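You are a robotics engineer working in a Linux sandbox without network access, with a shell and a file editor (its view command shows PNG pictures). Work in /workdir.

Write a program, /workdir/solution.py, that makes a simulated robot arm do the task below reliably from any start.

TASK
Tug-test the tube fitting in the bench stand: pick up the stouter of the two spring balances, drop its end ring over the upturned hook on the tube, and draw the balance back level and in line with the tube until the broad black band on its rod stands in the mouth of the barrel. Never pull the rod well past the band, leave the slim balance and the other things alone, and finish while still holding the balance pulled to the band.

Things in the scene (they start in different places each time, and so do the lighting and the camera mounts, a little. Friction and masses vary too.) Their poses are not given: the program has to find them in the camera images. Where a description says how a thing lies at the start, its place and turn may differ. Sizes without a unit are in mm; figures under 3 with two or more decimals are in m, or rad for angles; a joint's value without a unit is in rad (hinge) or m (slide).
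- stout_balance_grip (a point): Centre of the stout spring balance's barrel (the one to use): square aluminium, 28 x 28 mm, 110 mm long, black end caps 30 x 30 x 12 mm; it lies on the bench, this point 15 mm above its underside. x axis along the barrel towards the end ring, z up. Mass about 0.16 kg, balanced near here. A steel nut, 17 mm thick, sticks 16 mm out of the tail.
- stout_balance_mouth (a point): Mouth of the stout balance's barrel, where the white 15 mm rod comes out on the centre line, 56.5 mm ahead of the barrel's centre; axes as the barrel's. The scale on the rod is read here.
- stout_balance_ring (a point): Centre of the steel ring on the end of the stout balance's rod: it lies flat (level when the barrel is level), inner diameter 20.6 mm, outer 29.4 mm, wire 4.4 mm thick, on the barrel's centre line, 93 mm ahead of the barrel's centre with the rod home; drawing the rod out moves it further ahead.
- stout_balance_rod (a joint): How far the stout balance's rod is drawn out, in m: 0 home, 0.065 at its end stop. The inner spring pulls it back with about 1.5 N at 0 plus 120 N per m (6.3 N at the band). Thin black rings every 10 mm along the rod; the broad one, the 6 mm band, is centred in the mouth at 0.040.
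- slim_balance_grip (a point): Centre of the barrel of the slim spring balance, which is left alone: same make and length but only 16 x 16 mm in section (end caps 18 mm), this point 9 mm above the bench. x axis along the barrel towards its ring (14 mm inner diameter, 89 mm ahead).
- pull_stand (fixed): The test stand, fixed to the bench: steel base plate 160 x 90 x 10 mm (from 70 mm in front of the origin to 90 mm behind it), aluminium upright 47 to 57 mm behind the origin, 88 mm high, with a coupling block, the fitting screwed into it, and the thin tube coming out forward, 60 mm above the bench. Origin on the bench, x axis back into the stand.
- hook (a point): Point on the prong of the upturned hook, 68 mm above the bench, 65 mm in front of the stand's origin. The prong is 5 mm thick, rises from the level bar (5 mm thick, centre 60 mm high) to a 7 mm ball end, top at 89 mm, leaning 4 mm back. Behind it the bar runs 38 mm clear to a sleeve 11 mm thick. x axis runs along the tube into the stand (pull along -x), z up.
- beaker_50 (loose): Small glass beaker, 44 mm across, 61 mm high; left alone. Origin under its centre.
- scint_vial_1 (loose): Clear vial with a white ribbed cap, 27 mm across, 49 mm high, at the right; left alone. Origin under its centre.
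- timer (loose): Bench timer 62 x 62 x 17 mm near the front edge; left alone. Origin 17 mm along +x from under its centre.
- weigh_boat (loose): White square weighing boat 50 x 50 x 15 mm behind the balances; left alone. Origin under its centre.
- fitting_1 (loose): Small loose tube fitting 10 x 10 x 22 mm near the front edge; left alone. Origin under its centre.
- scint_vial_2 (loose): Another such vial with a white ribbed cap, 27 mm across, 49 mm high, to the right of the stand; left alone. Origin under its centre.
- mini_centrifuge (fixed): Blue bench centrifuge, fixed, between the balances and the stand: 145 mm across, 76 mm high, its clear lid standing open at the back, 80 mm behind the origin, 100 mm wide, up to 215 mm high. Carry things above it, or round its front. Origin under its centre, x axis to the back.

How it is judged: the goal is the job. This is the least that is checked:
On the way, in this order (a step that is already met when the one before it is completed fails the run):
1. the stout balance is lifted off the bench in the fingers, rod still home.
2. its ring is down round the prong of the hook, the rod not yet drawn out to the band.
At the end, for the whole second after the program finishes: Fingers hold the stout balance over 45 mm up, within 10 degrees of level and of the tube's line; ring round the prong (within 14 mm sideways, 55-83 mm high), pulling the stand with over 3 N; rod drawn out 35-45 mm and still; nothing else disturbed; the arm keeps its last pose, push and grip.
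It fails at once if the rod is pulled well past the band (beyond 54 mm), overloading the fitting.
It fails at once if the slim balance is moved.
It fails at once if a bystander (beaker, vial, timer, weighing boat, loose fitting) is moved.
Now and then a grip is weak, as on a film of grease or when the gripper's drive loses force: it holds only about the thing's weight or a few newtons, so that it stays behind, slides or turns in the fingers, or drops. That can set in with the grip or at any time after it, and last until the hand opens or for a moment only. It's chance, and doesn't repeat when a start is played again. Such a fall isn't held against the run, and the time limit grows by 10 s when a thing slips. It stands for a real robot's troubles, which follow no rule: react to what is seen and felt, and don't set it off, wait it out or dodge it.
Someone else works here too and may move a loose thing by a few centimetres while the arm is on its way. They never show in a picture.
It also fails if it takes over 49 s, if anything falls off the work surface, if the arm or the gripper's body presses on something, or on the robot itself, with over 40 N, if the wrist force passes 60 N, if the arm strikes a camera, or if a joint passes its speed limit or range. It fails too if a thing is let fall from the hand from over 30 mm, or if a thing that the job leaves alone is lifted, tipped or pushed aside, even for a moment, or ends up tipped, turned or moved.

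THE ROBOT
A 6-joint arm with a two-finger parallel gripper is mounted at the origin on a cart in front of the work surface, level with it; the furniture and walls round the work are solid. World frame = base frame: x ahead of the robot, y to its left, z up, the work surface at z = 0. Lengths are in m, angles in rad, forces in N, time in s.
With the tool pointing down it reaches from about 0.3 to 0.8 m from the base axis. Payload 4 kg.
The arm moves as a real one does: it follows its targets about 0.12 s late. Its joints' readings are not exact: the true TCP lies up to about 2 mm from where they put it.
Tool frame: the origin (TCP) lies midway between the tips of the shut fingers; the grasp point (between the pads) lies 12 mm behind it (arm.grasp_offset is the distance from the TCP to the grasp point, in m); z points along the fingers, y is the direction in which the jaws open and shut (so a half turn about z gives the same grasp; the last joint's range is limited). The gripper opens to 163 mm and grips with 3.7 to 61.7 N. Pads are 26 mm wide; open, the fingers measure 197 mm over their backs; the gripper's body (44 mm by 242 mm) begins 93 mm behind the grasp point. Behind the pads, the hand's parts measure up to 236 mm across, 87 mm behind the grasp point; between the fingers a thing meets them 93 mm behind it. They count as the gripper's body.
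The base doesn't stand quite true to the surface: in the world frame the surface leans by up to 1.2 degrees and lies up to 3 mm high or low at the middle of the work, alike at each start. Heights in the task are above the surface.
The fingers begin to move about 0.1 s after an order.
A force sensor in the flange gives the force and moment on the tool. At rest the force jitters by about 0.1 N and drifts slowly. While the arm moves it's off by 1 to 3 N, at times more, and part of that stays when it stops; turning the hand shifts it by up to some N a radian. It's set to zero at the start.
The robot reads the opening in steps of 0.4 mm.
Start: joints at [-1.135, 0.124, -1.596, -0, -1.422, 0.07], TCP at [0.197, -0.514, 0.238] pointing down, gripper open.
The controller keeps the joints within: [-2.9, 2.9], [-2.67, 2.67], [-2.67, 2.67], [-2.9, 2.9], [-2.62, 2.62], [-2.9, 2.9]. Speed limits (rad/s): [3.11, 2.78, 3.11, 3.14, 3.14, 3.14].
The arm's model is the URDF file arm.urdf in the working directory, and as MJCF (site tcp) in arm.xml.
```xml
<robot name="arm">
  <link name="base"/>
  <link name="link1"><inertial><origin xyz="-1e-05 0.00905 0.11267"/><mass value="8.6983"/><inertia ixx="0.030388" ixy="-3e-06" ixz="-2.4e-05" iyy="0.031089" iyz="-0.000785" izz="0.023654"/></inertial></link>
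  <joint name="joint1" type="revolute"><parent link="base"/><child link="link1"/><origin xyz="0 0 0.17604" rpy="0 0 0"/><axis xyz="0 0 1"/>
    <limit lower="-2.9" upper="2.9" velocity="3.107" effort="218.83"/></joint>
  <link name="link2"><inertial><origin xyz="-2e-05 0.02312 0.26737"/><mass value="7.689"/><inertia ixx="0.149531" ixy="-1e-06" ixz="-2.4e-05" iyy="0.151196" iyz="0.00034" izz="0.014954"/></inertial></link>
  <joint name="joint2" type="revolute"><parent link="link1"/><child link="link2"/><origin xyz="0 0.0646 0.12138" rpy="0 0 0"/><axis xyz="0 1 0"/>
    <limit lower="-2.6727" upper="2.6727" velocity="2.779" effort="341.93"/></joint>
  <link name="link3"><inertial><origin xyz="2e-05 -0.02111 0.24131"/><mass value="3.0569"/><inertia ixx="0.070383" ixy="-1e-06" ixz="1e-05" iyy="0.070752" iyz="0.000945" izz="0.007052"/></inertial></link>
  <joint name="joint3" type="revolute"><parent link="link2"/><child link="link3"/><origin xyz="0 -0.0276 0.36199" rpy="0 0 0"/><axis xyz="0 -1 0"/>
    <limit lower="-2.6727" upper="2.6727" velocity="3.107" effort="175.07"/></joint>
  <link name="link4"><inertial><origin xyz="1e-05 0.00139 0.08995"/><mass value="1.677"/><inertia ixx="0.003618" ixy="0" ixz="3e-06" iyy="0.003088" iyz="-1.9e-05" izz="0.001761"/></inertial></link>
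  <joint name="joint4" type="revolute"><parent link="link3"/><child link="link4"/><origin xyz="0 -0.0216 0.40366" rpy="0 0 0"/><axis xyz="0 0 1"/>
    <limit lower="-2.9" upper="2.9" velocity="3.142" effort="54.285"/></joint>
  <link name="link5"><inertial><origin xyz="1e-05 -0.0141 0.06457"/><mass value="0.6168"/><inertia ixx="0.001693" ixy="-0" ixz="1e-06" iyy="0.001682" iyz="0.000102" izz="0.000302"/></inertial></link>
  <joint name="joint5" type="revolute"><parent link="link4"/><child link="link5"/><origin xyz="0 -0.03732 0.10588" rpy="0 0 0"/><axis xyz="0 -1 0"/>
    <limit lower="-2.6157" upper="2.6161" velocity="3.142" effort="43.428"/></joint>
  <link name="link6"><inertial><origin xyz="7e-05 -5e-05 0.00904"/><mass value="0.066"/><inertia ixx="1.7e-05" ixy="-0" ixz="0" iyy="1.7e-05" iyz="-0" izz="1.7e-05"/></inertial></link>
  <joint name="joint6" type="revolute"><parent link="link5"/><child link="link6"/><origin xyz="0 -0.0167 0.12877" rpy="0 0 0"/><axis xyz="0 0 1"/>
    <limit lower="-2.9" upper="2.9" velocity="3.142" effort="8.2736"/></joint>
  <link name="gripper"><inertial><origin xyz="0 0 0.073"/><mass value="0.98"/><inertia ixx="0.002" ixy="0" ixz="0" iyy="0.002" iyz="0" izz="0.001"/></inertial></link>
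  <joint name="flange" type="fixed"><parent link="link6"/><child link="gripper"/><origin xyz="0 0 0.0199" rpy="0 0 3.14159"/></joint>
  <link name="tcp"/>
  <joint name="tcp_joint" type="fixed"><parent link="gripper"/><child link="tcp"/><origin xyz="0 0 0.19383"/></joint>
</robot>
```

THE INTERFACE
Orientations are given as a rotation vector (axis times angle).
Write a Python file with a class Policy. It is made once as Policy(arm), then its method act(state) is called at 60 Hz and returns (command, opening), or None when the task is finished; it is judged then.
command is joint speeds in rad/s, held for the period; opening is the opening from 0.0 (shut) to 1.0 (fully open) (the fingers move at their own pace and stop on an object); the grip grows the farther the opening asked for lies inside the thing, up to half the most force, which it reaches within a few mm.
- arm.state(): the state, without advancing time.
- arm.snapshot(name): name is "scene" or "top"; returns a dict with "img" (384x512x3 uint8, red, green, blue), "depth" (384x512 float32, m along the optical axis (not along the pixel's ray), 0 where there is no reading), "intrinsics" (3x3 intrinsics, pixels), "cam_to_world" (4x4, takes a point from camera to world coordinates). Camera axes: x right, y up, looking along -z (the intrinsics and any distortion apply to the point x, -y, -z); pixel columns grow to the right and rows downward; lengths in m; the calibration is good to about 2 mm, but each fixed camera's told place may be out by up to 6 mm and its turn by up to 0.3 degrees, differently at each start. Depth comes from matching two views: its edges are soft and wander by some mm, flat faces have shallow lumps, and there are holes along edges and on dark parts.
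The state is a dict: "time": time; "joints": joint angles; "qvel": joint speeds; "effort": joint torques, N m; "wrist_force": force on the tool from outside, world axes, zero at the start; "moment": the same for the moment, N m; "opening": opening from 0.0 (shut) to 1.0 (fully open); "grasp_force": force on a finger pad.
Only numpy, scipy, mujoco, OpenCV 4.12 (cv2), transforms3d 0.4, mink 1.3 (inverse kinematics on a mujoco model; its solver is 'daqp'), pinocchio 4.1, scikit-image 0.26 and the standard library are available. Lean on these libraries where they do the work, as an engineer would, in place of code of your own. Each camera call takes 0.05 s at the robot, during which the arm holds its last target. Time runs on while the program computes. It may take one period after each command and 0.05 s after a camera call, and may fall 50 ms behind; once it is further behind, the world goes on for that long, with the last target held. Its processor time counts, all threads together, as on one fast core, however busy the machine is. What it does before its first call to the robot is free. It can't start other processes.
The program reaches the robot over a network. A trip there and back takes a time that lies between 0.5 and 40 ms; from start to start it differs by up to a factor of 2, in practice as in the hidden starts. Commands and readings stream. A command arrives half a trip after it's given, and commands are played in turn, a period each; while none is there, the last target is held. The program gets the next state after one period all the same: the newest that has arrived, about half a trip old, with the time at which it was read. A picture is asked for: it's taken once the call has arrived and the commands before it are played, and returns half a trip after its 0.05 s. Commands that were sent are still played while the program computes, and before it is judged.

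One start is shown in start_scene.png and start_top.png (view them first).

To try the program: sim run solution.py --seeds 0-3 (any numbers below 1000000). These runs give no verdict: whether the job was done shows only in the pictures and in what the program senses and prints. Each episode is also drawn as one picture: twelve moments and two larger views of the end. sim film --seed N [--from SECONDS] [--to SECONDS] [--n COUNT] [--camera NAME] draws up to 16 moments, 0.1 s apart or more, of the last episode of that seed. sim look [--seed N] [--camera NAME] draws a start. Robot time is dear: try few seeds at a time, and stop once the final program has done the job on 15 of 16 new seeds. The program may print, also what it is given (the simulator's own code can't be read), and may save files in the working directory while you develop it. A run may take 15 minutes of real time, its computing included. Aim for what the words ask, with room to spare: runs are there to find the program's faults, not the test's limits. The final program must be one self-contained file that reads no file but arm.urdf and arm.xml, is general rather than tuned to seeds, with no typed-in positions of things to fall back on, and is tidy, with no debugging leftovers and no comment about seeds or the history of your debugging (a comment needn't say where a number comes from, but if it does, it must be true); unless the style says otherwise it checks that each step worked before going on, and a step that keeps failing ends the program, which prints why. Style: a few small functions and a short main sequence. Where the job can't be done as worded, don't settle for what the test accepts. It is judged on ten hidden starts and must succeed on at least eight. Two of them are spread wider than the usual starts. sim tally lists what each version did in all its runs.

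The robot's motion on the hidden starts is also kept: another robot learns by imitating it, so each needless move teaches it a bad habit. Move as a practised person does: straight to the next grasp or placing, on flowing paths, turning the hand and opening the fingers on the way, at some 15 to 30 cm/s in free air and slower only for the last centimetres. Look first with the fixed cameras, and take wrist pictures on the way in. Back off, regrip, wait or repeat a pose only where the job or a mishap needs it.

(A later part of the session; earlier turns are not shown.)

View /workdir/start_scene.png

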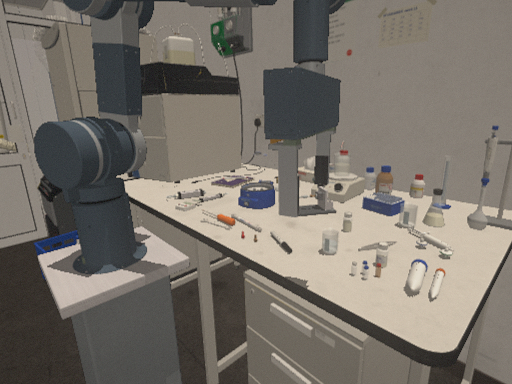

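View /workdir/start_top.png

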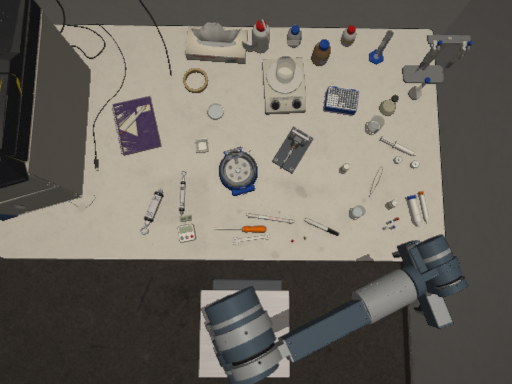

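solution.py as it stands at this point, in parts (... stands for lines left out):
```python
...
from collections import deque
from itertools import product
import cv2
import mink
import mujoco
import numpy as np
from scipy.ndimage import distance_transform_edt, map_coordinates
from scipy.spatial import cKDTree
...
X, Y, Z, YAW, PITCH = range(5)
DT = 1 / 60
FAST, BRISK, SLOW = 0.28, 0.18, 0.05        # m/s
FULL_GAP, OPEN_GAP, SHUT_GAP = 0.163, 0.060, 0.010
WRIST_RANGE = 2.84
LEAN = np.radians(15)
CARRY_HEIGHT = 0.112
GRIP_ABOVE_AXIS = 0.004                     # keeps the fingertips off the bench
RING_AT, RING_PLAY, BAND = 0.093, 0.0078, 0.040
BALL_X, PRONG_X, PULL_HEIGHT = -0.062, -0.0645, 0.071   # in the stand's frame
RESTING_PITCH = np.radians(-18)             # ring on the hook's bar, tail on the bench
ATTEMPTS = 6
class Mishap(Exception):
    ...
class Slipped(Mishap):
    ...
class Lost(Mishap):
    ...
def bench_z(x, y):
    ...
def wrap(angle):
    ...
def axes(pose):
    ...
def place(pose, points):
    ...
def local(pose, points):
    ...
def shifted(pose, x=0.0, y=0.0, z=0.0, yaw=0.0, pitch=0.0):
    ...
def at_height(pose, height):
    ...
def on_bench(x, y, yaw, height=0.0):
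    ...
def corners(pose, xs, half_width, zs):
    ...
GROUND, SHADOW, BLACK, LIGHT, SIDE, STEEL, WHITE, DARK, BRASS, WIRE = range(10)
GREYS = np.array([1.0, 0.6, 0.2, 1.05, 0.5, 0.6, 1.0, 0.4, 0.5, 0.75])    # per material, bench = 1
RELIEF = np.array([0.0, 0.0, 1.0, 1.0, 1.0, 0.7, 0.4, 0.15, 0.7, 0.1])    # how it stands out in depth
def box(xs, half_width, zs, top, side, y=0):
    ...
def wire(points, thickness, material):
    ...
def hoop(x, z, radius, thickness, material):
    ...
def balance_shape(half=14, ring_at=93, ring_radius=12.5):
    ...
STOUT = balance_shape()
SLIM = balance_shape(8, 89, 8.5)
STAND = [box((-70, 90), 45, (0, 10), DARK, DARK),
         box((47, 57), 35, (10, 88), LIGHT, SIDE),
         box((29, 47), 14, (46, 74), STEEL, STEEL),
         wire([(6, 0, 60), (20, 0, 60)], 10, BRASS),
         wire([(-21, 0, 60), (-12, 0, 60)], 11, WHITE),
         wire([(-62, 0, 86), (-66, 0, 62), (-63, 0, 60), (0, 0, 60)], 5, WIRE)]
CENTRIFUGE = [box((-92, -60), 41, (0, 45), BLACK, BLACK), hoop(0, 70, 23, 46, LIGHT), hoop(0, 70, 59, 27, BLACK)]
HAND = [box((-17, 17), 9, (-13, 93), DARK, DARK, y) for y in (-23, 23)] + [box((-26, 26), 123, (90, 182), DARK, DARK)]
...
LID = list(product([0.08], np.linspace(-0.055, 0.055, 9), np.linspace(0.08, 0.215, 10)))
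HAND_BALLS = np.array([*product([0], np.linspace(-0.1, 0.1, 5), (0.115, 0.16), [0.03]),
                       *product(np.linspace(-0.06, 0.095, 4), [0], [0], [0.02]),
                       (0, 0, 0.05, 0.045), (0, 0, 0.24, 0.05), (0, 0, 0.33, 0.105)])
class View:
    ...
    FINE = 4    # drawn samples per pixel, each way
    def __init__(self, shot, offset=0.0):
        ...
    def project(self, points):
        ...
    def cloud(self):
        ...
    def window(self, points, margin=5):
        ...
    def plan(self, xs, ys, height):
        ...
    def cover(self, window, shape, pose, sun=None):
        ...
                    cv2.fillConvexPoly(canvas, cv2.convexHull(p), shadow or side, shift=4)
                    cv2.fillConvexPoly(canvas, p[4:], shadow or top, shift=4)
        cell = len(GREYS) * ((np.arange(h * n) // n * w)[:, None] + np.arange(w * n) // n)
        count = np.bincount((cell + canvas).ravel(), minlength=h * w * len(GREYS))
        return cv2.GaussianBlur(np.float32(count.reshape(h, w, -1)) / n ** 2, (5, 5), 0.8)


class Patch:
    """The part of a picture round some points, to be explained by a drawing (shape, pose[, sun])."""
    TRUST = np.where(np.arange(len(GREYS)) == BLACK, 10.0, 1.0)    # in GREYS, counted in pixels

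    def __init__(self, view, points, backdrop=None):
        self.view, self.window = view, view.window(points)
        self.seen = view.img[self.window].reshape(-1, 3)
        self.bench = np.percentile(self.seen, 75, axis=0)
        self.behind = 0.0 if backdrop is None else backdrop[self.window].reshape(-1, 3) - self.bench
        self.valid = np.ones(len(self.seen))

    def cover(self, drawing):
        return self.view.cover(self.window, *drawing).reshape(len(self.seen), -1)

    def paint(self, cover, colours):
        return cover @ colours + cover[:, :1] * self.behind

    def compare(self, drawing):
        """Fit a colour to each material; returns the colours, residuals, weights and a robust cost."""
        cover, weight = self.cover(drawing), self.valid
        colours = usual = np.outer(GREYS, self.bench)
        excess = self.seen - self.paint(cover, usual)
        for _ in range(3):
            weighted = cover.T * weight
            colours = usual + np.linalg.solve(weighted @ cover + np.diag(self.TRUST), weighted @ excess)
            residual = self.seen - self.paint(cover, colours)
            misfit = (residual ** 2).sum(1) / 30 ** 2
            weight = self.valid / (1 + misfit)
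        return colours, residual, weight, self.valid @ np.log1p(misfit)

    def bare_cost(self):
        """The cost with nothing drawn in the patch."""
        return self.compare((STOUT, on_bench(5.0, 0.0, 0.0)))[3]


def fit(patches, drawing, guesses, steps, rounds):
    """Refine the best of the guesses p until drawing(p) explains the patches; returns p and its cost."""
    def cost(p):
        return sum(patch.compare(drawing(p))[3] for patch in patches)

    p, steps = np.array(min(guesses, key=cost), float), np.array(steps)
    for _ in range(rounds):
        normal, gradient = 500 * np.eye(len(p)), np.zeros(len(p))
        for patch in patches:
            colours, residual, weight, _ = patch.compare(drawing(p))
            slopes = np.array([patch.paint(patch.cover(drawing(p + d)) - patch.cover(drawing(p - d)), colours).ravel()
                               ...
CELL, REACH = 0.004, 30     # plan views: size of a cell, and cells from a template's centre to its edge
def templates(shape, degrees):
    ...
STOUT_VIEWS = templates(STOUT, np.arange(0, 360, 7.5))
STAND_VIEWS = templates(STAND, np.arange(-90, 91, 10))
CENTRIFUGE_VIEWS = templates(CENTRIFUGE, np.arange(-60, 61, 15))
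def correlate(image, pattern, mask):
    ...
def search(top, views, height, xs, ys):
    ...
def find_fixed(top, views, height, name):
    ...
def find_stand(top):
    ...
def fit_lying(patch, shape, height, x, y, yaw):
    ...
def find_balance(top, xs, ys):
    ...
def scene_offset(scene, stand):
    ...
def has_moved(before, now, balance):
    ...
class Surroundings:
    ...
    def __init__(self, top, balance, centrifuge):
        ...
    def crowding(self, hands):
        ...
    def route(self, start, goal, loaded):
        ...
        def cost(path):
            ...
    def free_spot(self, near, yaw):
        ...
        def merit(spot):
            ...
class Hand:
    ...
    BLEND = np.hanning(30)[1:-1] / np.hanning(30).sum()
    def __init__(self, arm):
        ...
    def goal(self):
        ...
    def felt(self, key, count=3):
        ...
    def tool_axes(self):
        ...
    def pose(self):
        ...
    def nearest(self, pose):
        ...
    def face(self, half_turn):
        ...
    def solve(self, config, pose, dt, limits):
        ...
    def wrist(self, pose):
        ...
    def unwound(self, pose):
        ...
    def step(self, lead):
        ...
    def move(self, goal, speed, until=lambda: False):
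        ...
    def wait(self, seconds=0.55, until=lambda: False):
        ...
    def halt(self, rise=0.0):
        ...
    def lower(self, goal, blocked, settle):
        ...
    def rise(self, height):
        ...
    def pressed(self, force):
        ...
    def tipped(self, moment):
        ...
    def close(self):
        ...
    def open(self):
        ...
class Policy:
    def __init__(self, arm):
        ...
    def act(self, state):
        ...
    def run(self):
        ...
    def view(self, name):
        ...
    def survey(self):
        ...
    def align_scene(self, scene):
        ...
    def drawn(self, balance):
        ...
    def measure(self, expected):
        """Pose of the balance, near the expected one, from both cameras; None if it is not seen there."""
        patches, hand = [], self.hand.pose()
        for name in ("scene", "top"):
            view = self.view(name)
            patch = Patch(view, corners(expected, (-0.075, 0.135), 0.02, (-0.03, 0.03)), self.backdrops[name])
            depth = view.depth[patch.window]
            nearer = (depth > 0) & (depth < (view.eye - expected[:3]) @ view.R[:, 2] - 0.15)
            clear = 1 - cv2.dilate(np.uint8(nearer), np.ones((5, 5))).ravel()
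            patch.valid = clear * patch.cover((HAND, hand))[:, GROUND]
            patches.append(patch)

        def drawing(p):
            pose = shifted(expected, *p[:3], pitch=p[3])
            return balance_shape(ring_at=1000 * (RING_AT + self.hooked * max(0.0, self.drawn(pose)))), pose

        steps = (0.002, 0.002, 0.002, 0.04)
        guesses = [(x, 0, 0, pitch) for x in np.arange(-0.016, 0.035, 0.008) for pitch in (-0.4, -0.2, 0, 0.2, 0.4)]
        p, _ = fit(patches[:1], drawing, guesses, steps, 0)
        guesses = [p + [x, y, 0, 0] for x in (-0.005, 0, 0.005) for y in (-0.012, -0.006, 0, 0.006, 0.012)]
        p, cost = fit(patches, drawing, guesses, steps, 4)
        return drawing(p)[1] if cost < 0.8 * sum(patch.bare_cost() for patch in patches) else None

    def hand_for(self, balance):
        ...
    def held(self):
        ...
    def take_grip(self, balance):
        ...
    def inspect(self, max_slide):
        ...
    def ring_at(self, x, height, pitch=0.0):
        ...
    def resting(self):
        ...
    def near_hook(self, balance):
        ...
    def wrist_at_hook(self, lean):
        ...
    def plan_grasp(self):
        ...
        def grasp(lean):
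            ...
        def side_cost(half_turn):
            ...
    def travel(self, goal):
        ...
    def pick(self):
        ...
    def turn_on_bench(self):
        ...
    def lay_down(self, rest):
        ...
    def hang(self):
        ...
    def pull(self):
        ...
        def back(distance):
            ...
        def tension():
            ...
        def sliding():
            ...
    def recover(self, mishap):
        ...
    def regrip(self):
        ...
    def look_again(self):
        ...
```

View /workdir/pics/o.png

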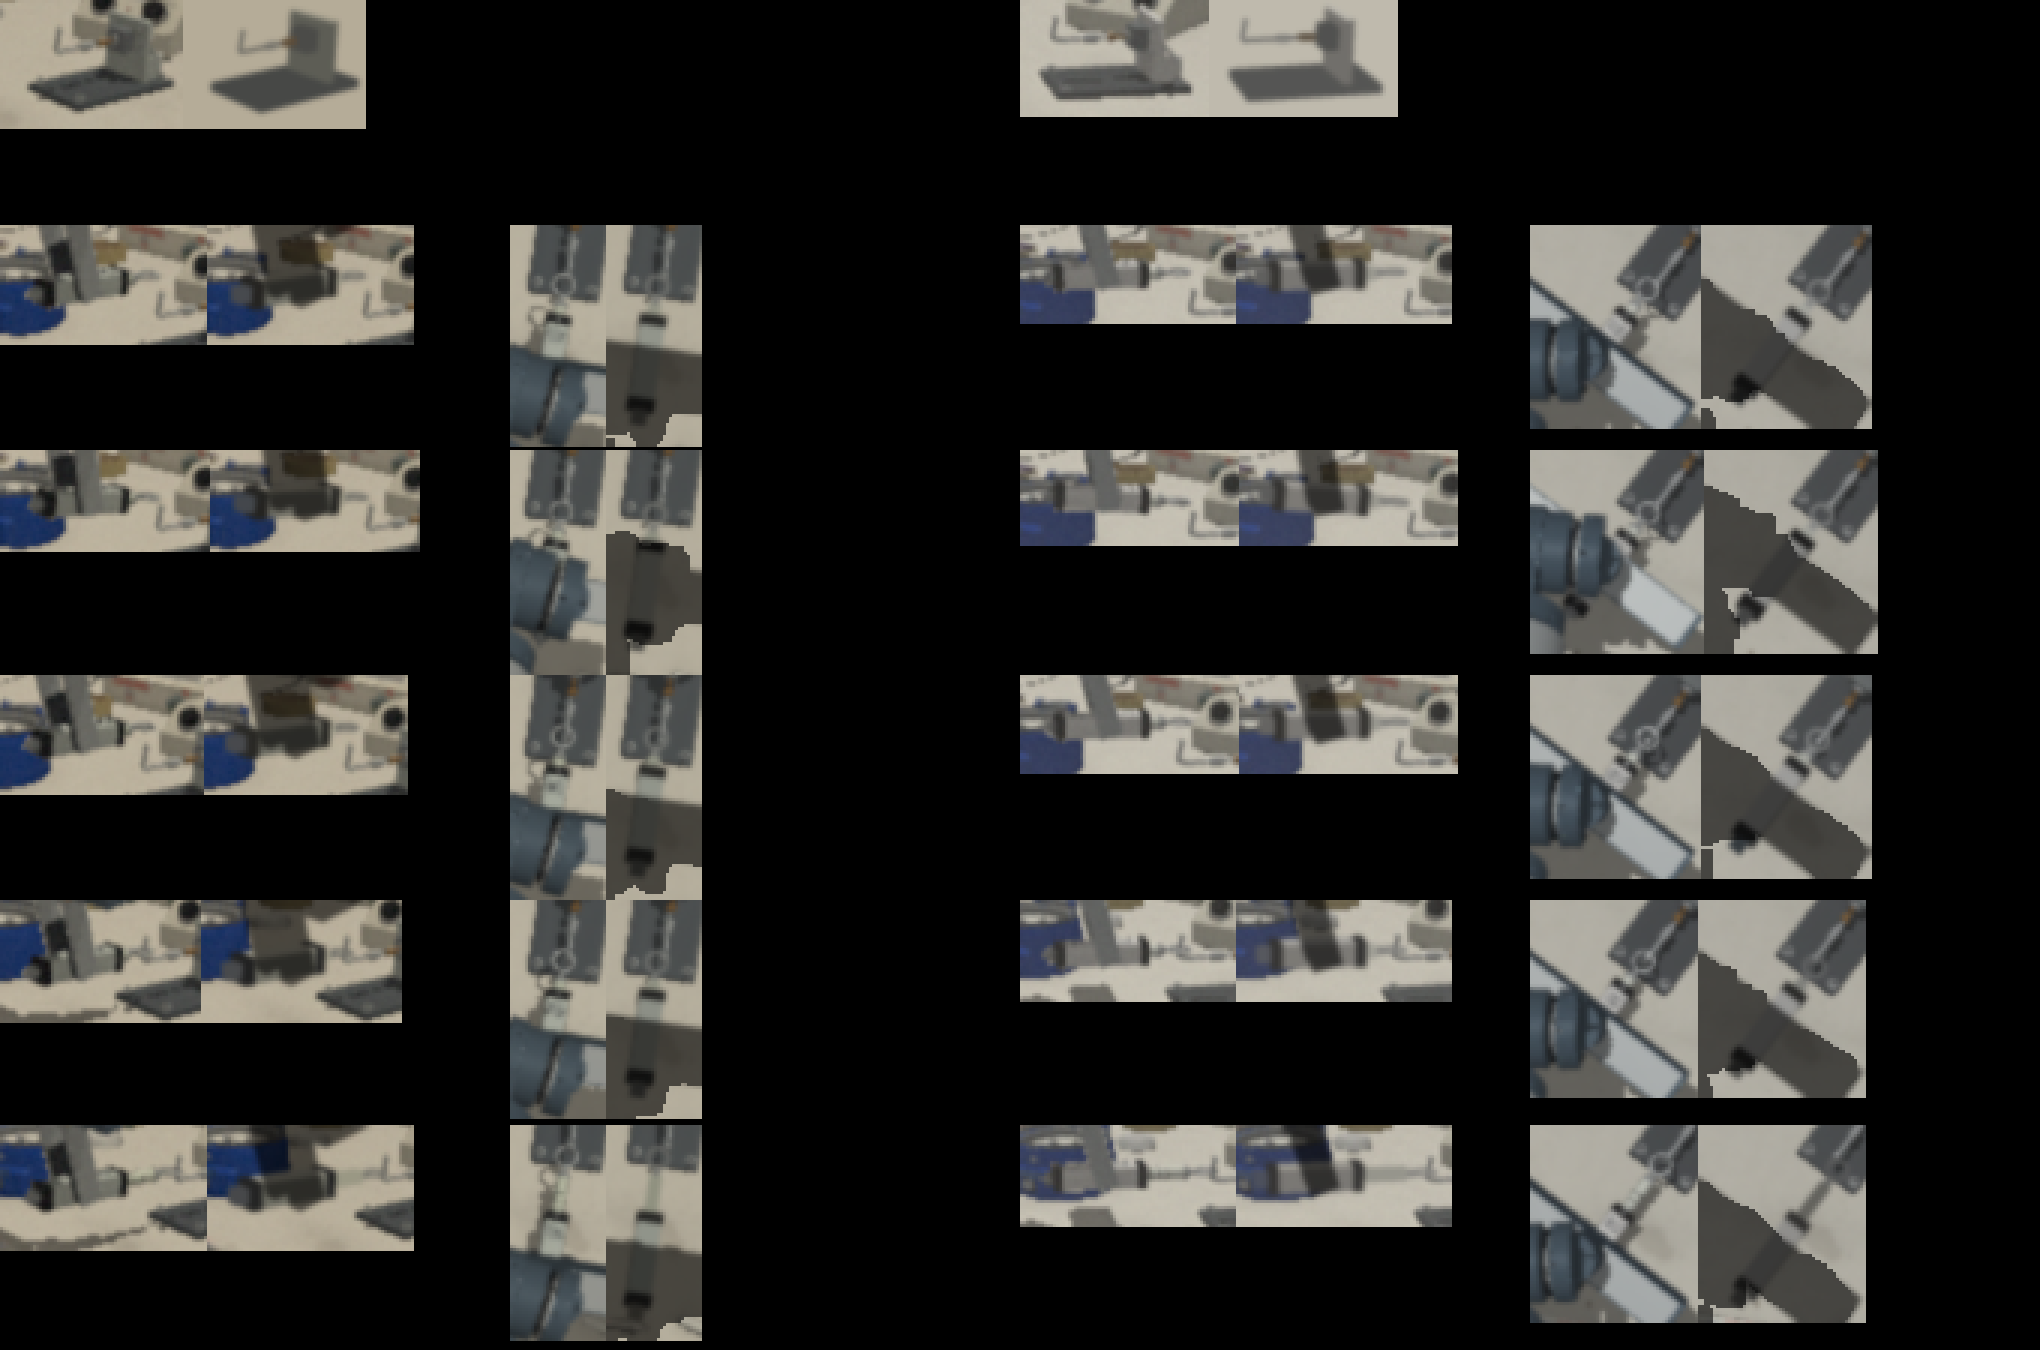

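```bash
cd /workdir; python3 - <<'E'
s=open('solution.py').read()
a=s.index("class Patch:");b=s.index("    def bare_cost")
s=s[:a]+'''class Patch:
    """The part of a picture round some points, to be explained by a drawing (shape, pose[, sun]).

    The ground is plain, or else the backdrop picture, which stray shadows may darken by the share `dimming`.
    """
    TRUST = np.where(np.isin(np.arange(len(GREYS)), (BLACK, LIGHT, WHITE)), 10.0, 1.0)    # in GREYS, as pixels

    def __init__(self, view, points, backdrop=None, dimming=0.0):
        self.view, self.window, self.dimming = view, view.window(points), dimming
        self.seen = view.img[self.window].reshape(-1, 3)
        behind = self.seen if backdrop is None else backdrop[self.window].reshape(-1, 3)
        self.bench = np.percentile(behind, 75, axis=0)
        self.ground = np.tile(self.bench, (len(behind), 1)) if backdrop is None else behind
        self.valid = np.ones(len(self.seen))

    def cover(self, drawing):
        return self.view.cover(self.window, *drawing).reshape(len(self.seen), -1)

    def compare(self, drawing):
        """Fit a colour to each material; returns a painter of covers, residuals, weights and a robust cost."""
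        cover, usual = self.cover(drawing), np.outer(GREYS, self.bench)
        colours, lit = usual, np.ones((len(cover), 1))

        def paint(cover):
            return cover @ colours + cover[:, :1] * (lit * self.ground - self.bench)

        for refit in (True, True, False):
            if self.dimming:
                share = cover[:, :1] * self.ground.sum(1, keepdims=True) + 1
                lit = np.clip(lit + (self.seen - paint(cover)).sum(1, keepdims=True) / share, 1 - self.dimming, 1)
            residual = self.seen - paint(cover)
            misfit = (residual ** 2).sum(1) / 30 ** 2
            weight = self.valid / (1 + misfit)
            if refit:
                weighted = cover.T * weight
                colours = colours + np.linalg.solve(weighted @ cover + np.diag(self.TRUST),
                                                    weighted @ residual + self.TRUST[:, None] * (usual - colours))
        return paint, residual, weight, self.valid @ np.log1p(misfit)

'''+s[b:]
s=s.replace('''            colours, residual, weight, _ = patch.compare(drawing(p))
            slopes = np.array([patch.paint(patch.cover(drawing(p + d)) - patch.cover(drawing(p - d)), colours).ravel()''','''            paint, residual, weight, _ = patch.compare(drawing(p))
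            slopes = np.array([paint(patch.cover(drawing(p + d)) - patch.cover(drawing(p - d))).ravel()''')
s=s.replace('''for name in ("scene", "top"):
            view = self.view(name)
            patch = Patch(view, corners(expected, (-0.075, 0.135), 0.02, (-0.03, 0.03)), self.backdrops[name])''','''for name, dimming in (("scene", 0.2), ("top", 0.45)):
            view = self.view(name)
            patch = Patch(view, corners(expected, (-0.075, 0.135), 0.02, (-0.03, 0.03)), self.backdrops[name], dimming)''')
open('solution.py','w').write(s)
E
OMP_NUM_THREADS=1 python3 t6.py | grep -v array
```

View /workdir/pics/o.png

```text
0.35521602630615234 [ 0.661 -0.205  0.004 -0.176 -0.017] [ 0.439  0.252  0.016  6.192 -0.018]
0.007667064666748047
[ 0.507 -0.291  0.017 -0.176 -0.017] 0.011026144027709961
    cost [(1220, 3479)]
hover [-2.224  6.455  0.68 ] 0.7125123492214883 [-79.778   7.317 110.626] 0.0074717416607327225 0.17006540298461914
    cost [(190, 330), (104, 116)]
hover10 [-2.824  6.909  0.237] 0.6058996940564881 [-80.342   6.51  101.346] 0.007578605195357635 0.17206764221191406
    cost [(157, 294), (33, 72)]
over [-2.675  6.339  1.782] 1.8355038845787466 [-64.349   6.838 110.046] -0.007994539346053847 0.1531538963317871
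    cost [(207, 359), (116, 141)]
down [-2.438  7.028  1.129] 1.9081534173272479 [-65.144   6.906  69.312] -0.007206454949266888 0.15436005592346191
    cost [(417, 593), (106, 108)]
Traceback (most recent call last):
  File "/workdir/t6.py", line 32, in <module>
    print(tag,local(e,r[:3])*1000,np.degrees(r[4]-e[4]),local(P.stand,place(r,(RING_AT,0,0)))*1000,P.drawn(r),time.time()-t);rows.append(np.hstack(show()))
                      ~^^^^
TypeError: 'NoneType' object is not subscriptable
```

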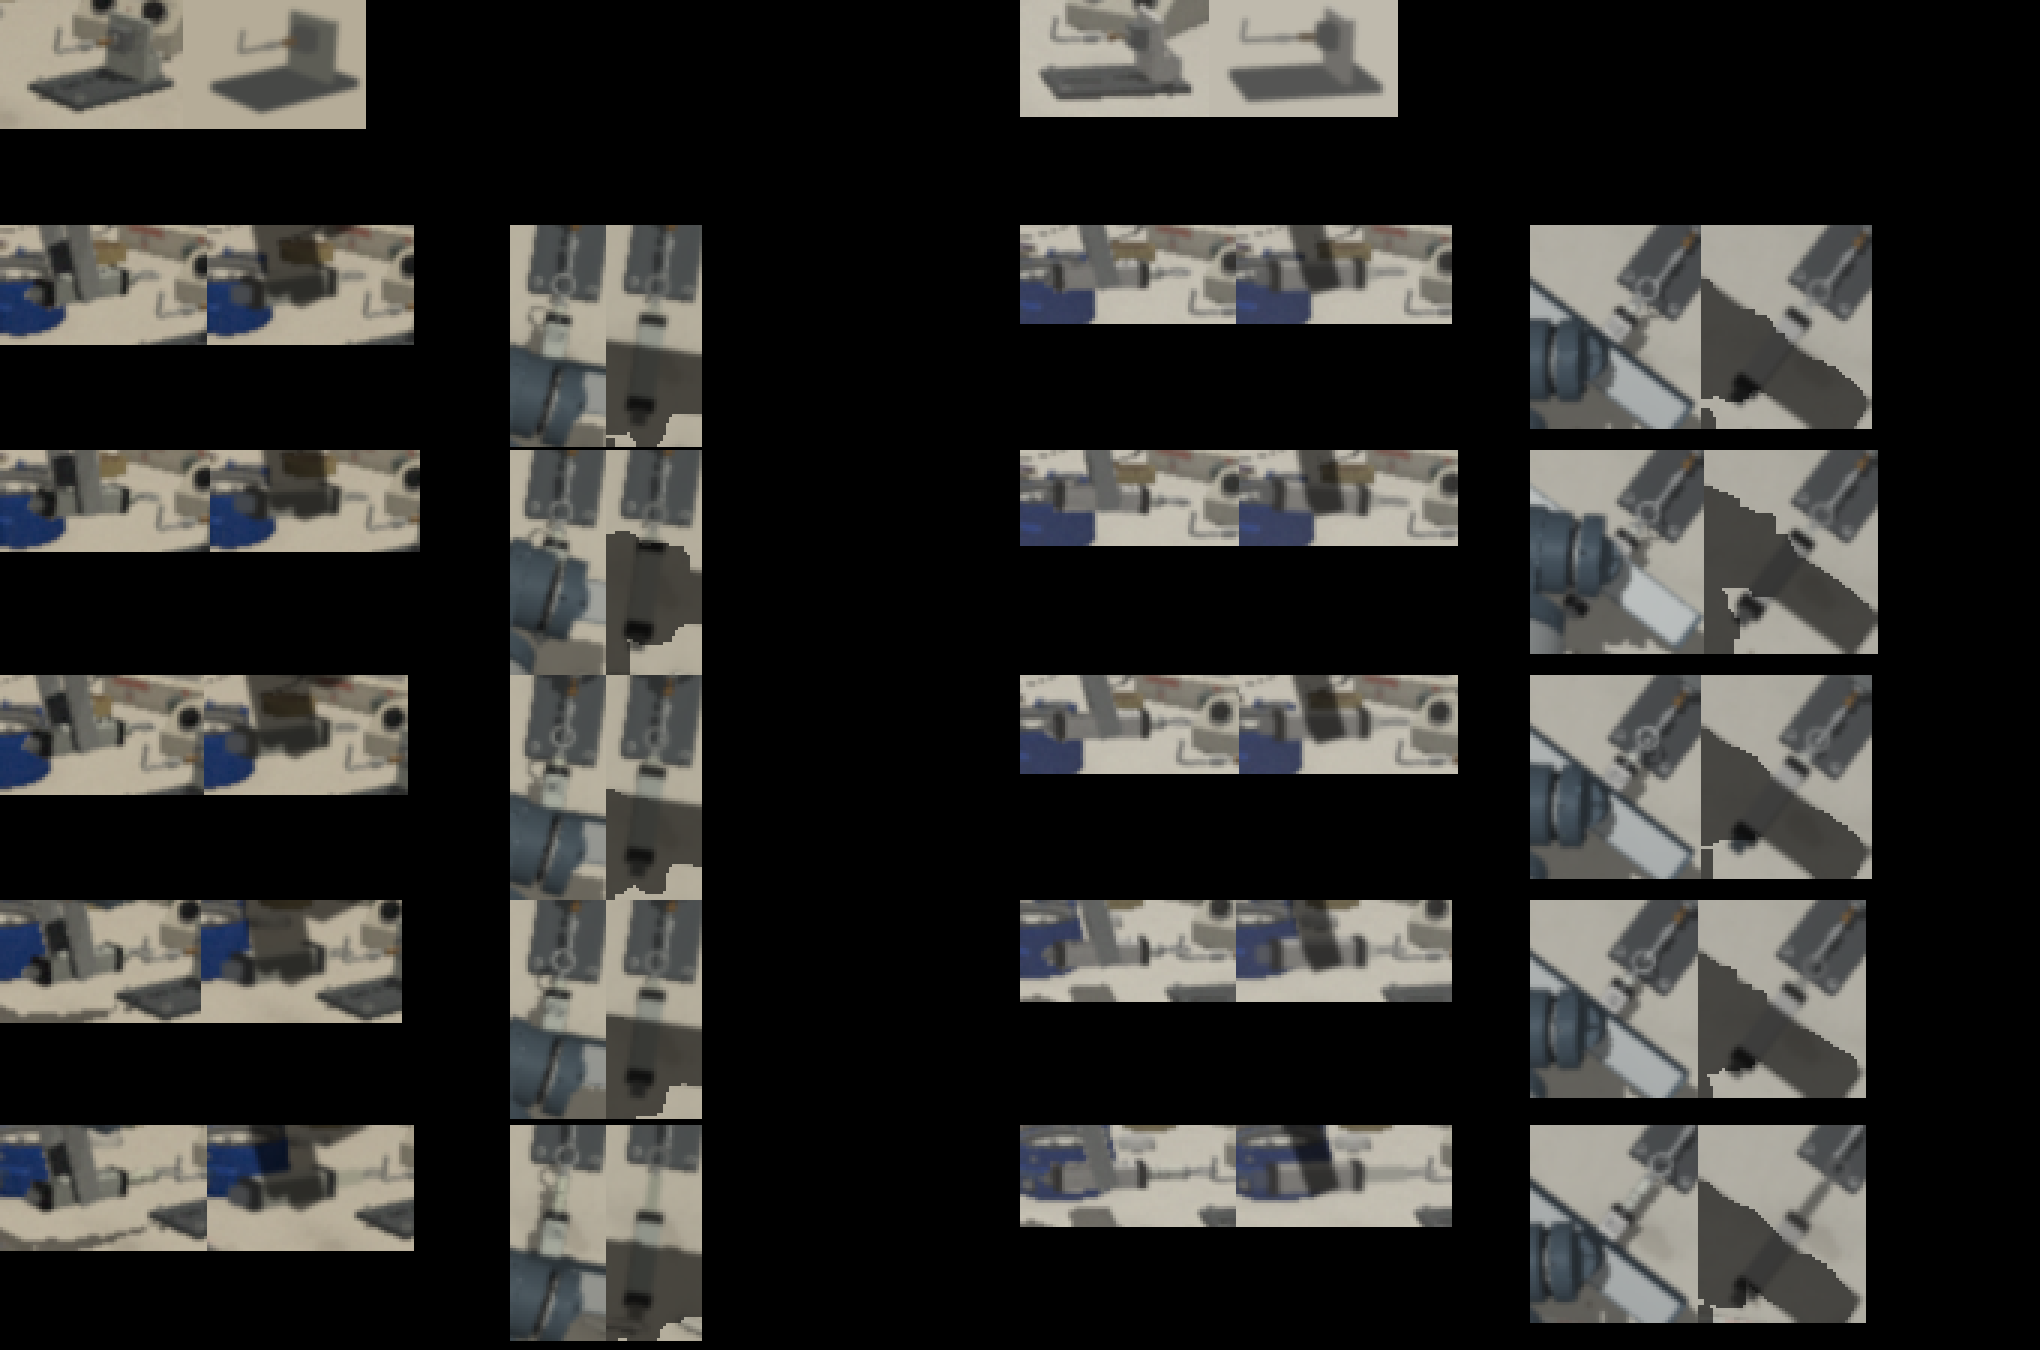

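```bash
cd /workdir; python3 - <<'E'
s=open('solution.py').read()
s=s.replace('''            return cover @ colours + cover[:, :1] * (lit * self.ground - self.bench)
''','''            return lit * (cover @ colours + cover[:, :1] * (self.ground - self.bench))
''')
s=s.replace('''                share = cover[:, :1] * self.ground.sum(1, keepdims=True) + 1
                lit = np.clip(lit + (self.seen - paint(cover)).sum(1, keepdims=True) / share, 1 - self.dimming, 1)
''','''                ratio = lit * self.seen.sum(1, keepdims=True) / (paint(cover).sum(1, keepdims=True) + 1)
                lit = np.clip(0.15 + 0.85 * ratio, 1 - self.dimming, 1)
''')
s=s.replace('''                weighted = cover.T * weight
                colours = colours + np.linalg.solve(weighted @ cover +''','''                weighted = (lit * cover).T * weight
                colours = colours + np.linalg.solve(weighted @ (lit * cover) +''')
s=s.replace("if cost < 0.8 * sum(","if cost < 1.8 * sum(")
open('solution.py','w').write(s)
E
OMP_NUM_THREADS=1 python3 t6.py | grep -v array
```

View /workdir/pics/o.png

```text
0.36225080490112305 [ 0.661 -0.205  0.004 -0.176 -0.017] [ 0.439  0.252  0.016  6.192 -0.018]
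0.007288455963134766
[ 0.507 -0.291  0.017 -0.176 -0.017] 0.010738849639892578
    cost [(1220, 3479)]
hover [-2.168  7.038  0.366] 0.737657590412511 [-79.724   7.901 110.272] 0.007416986235405154 0.18798208236694336
    cost [(144, 330), (111, 166)]
hover10 [-3.243  6.691  0.27 ] 0.6047467795424878 [-80.756   6.291 101.418] 0.007992669004689285 0.17105817794799805
    cost [(122, 294), (100, 154)]
over [-2.581  6.956  1.496] 1.6598302237283187 [-64.248   7.455 110.045] -0.008087726194198785 0.1834564208984375
    cost [(160, 359), (120, 197)]
down [-2.239  7.86   0.73 ] 1.8665851445289576 [-64.944   7.738  68.981] -0.007404098969533979 0.17606353759765625
    cost [(371, 596), (104, 168)]
end [-2.386  7.824  0.881] 2.202587929839358 [-106.08     7.445   69.574] 0.033726295977694304 0.1691281795501709
    cost [(417, 632), (86, 138)]
0.4244515895843506 [ 0.655 -0.252  0.004 -0.648 -0.013] [ 0.431  0.404  0.017  0.422 -0.017]
0.006455421447753906
[ 0.511 -0.307  0.017 -0.648 -0.013] 0.009637832641601562
    cost [(1413, 3577)]
hover [-4.109 -1.253  2.019] 0.059466944769379 [-81.806  -0.292 112.971] 0.009505622827544469 0.17690014839172363
    cost [(84, 304), (186, 256)]
hover10 [-3.603 -0.576  2.08 ] 0.765811621795282 [-80.662  -0.639 103.027] 0.007871225827505796 0.17758870124816895
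    cost [(92, 323), (222, 426)]
over [-4.503 -0.687  2.089] 0.6130597577331156 [-66.316  -0.817 111.937] -0.005988973093323552 0.1958942413330078
    cost [(91, 315), (225, 344)]
down [-3.575 -1.017  2.027] 0.8003609205672699 [-65.958  -0.752  72.021] -0.0063506772709053805 0.1999974250793457
    cost [(271, 468), (158, 223)]
end [-3.341 -1.059  1.318] 0.7651953370338553 [-107.344   -0.664   71.928] 0.03503850520232335 0.20836853981018066
    cost [(305, 583), (135, 193)]
```

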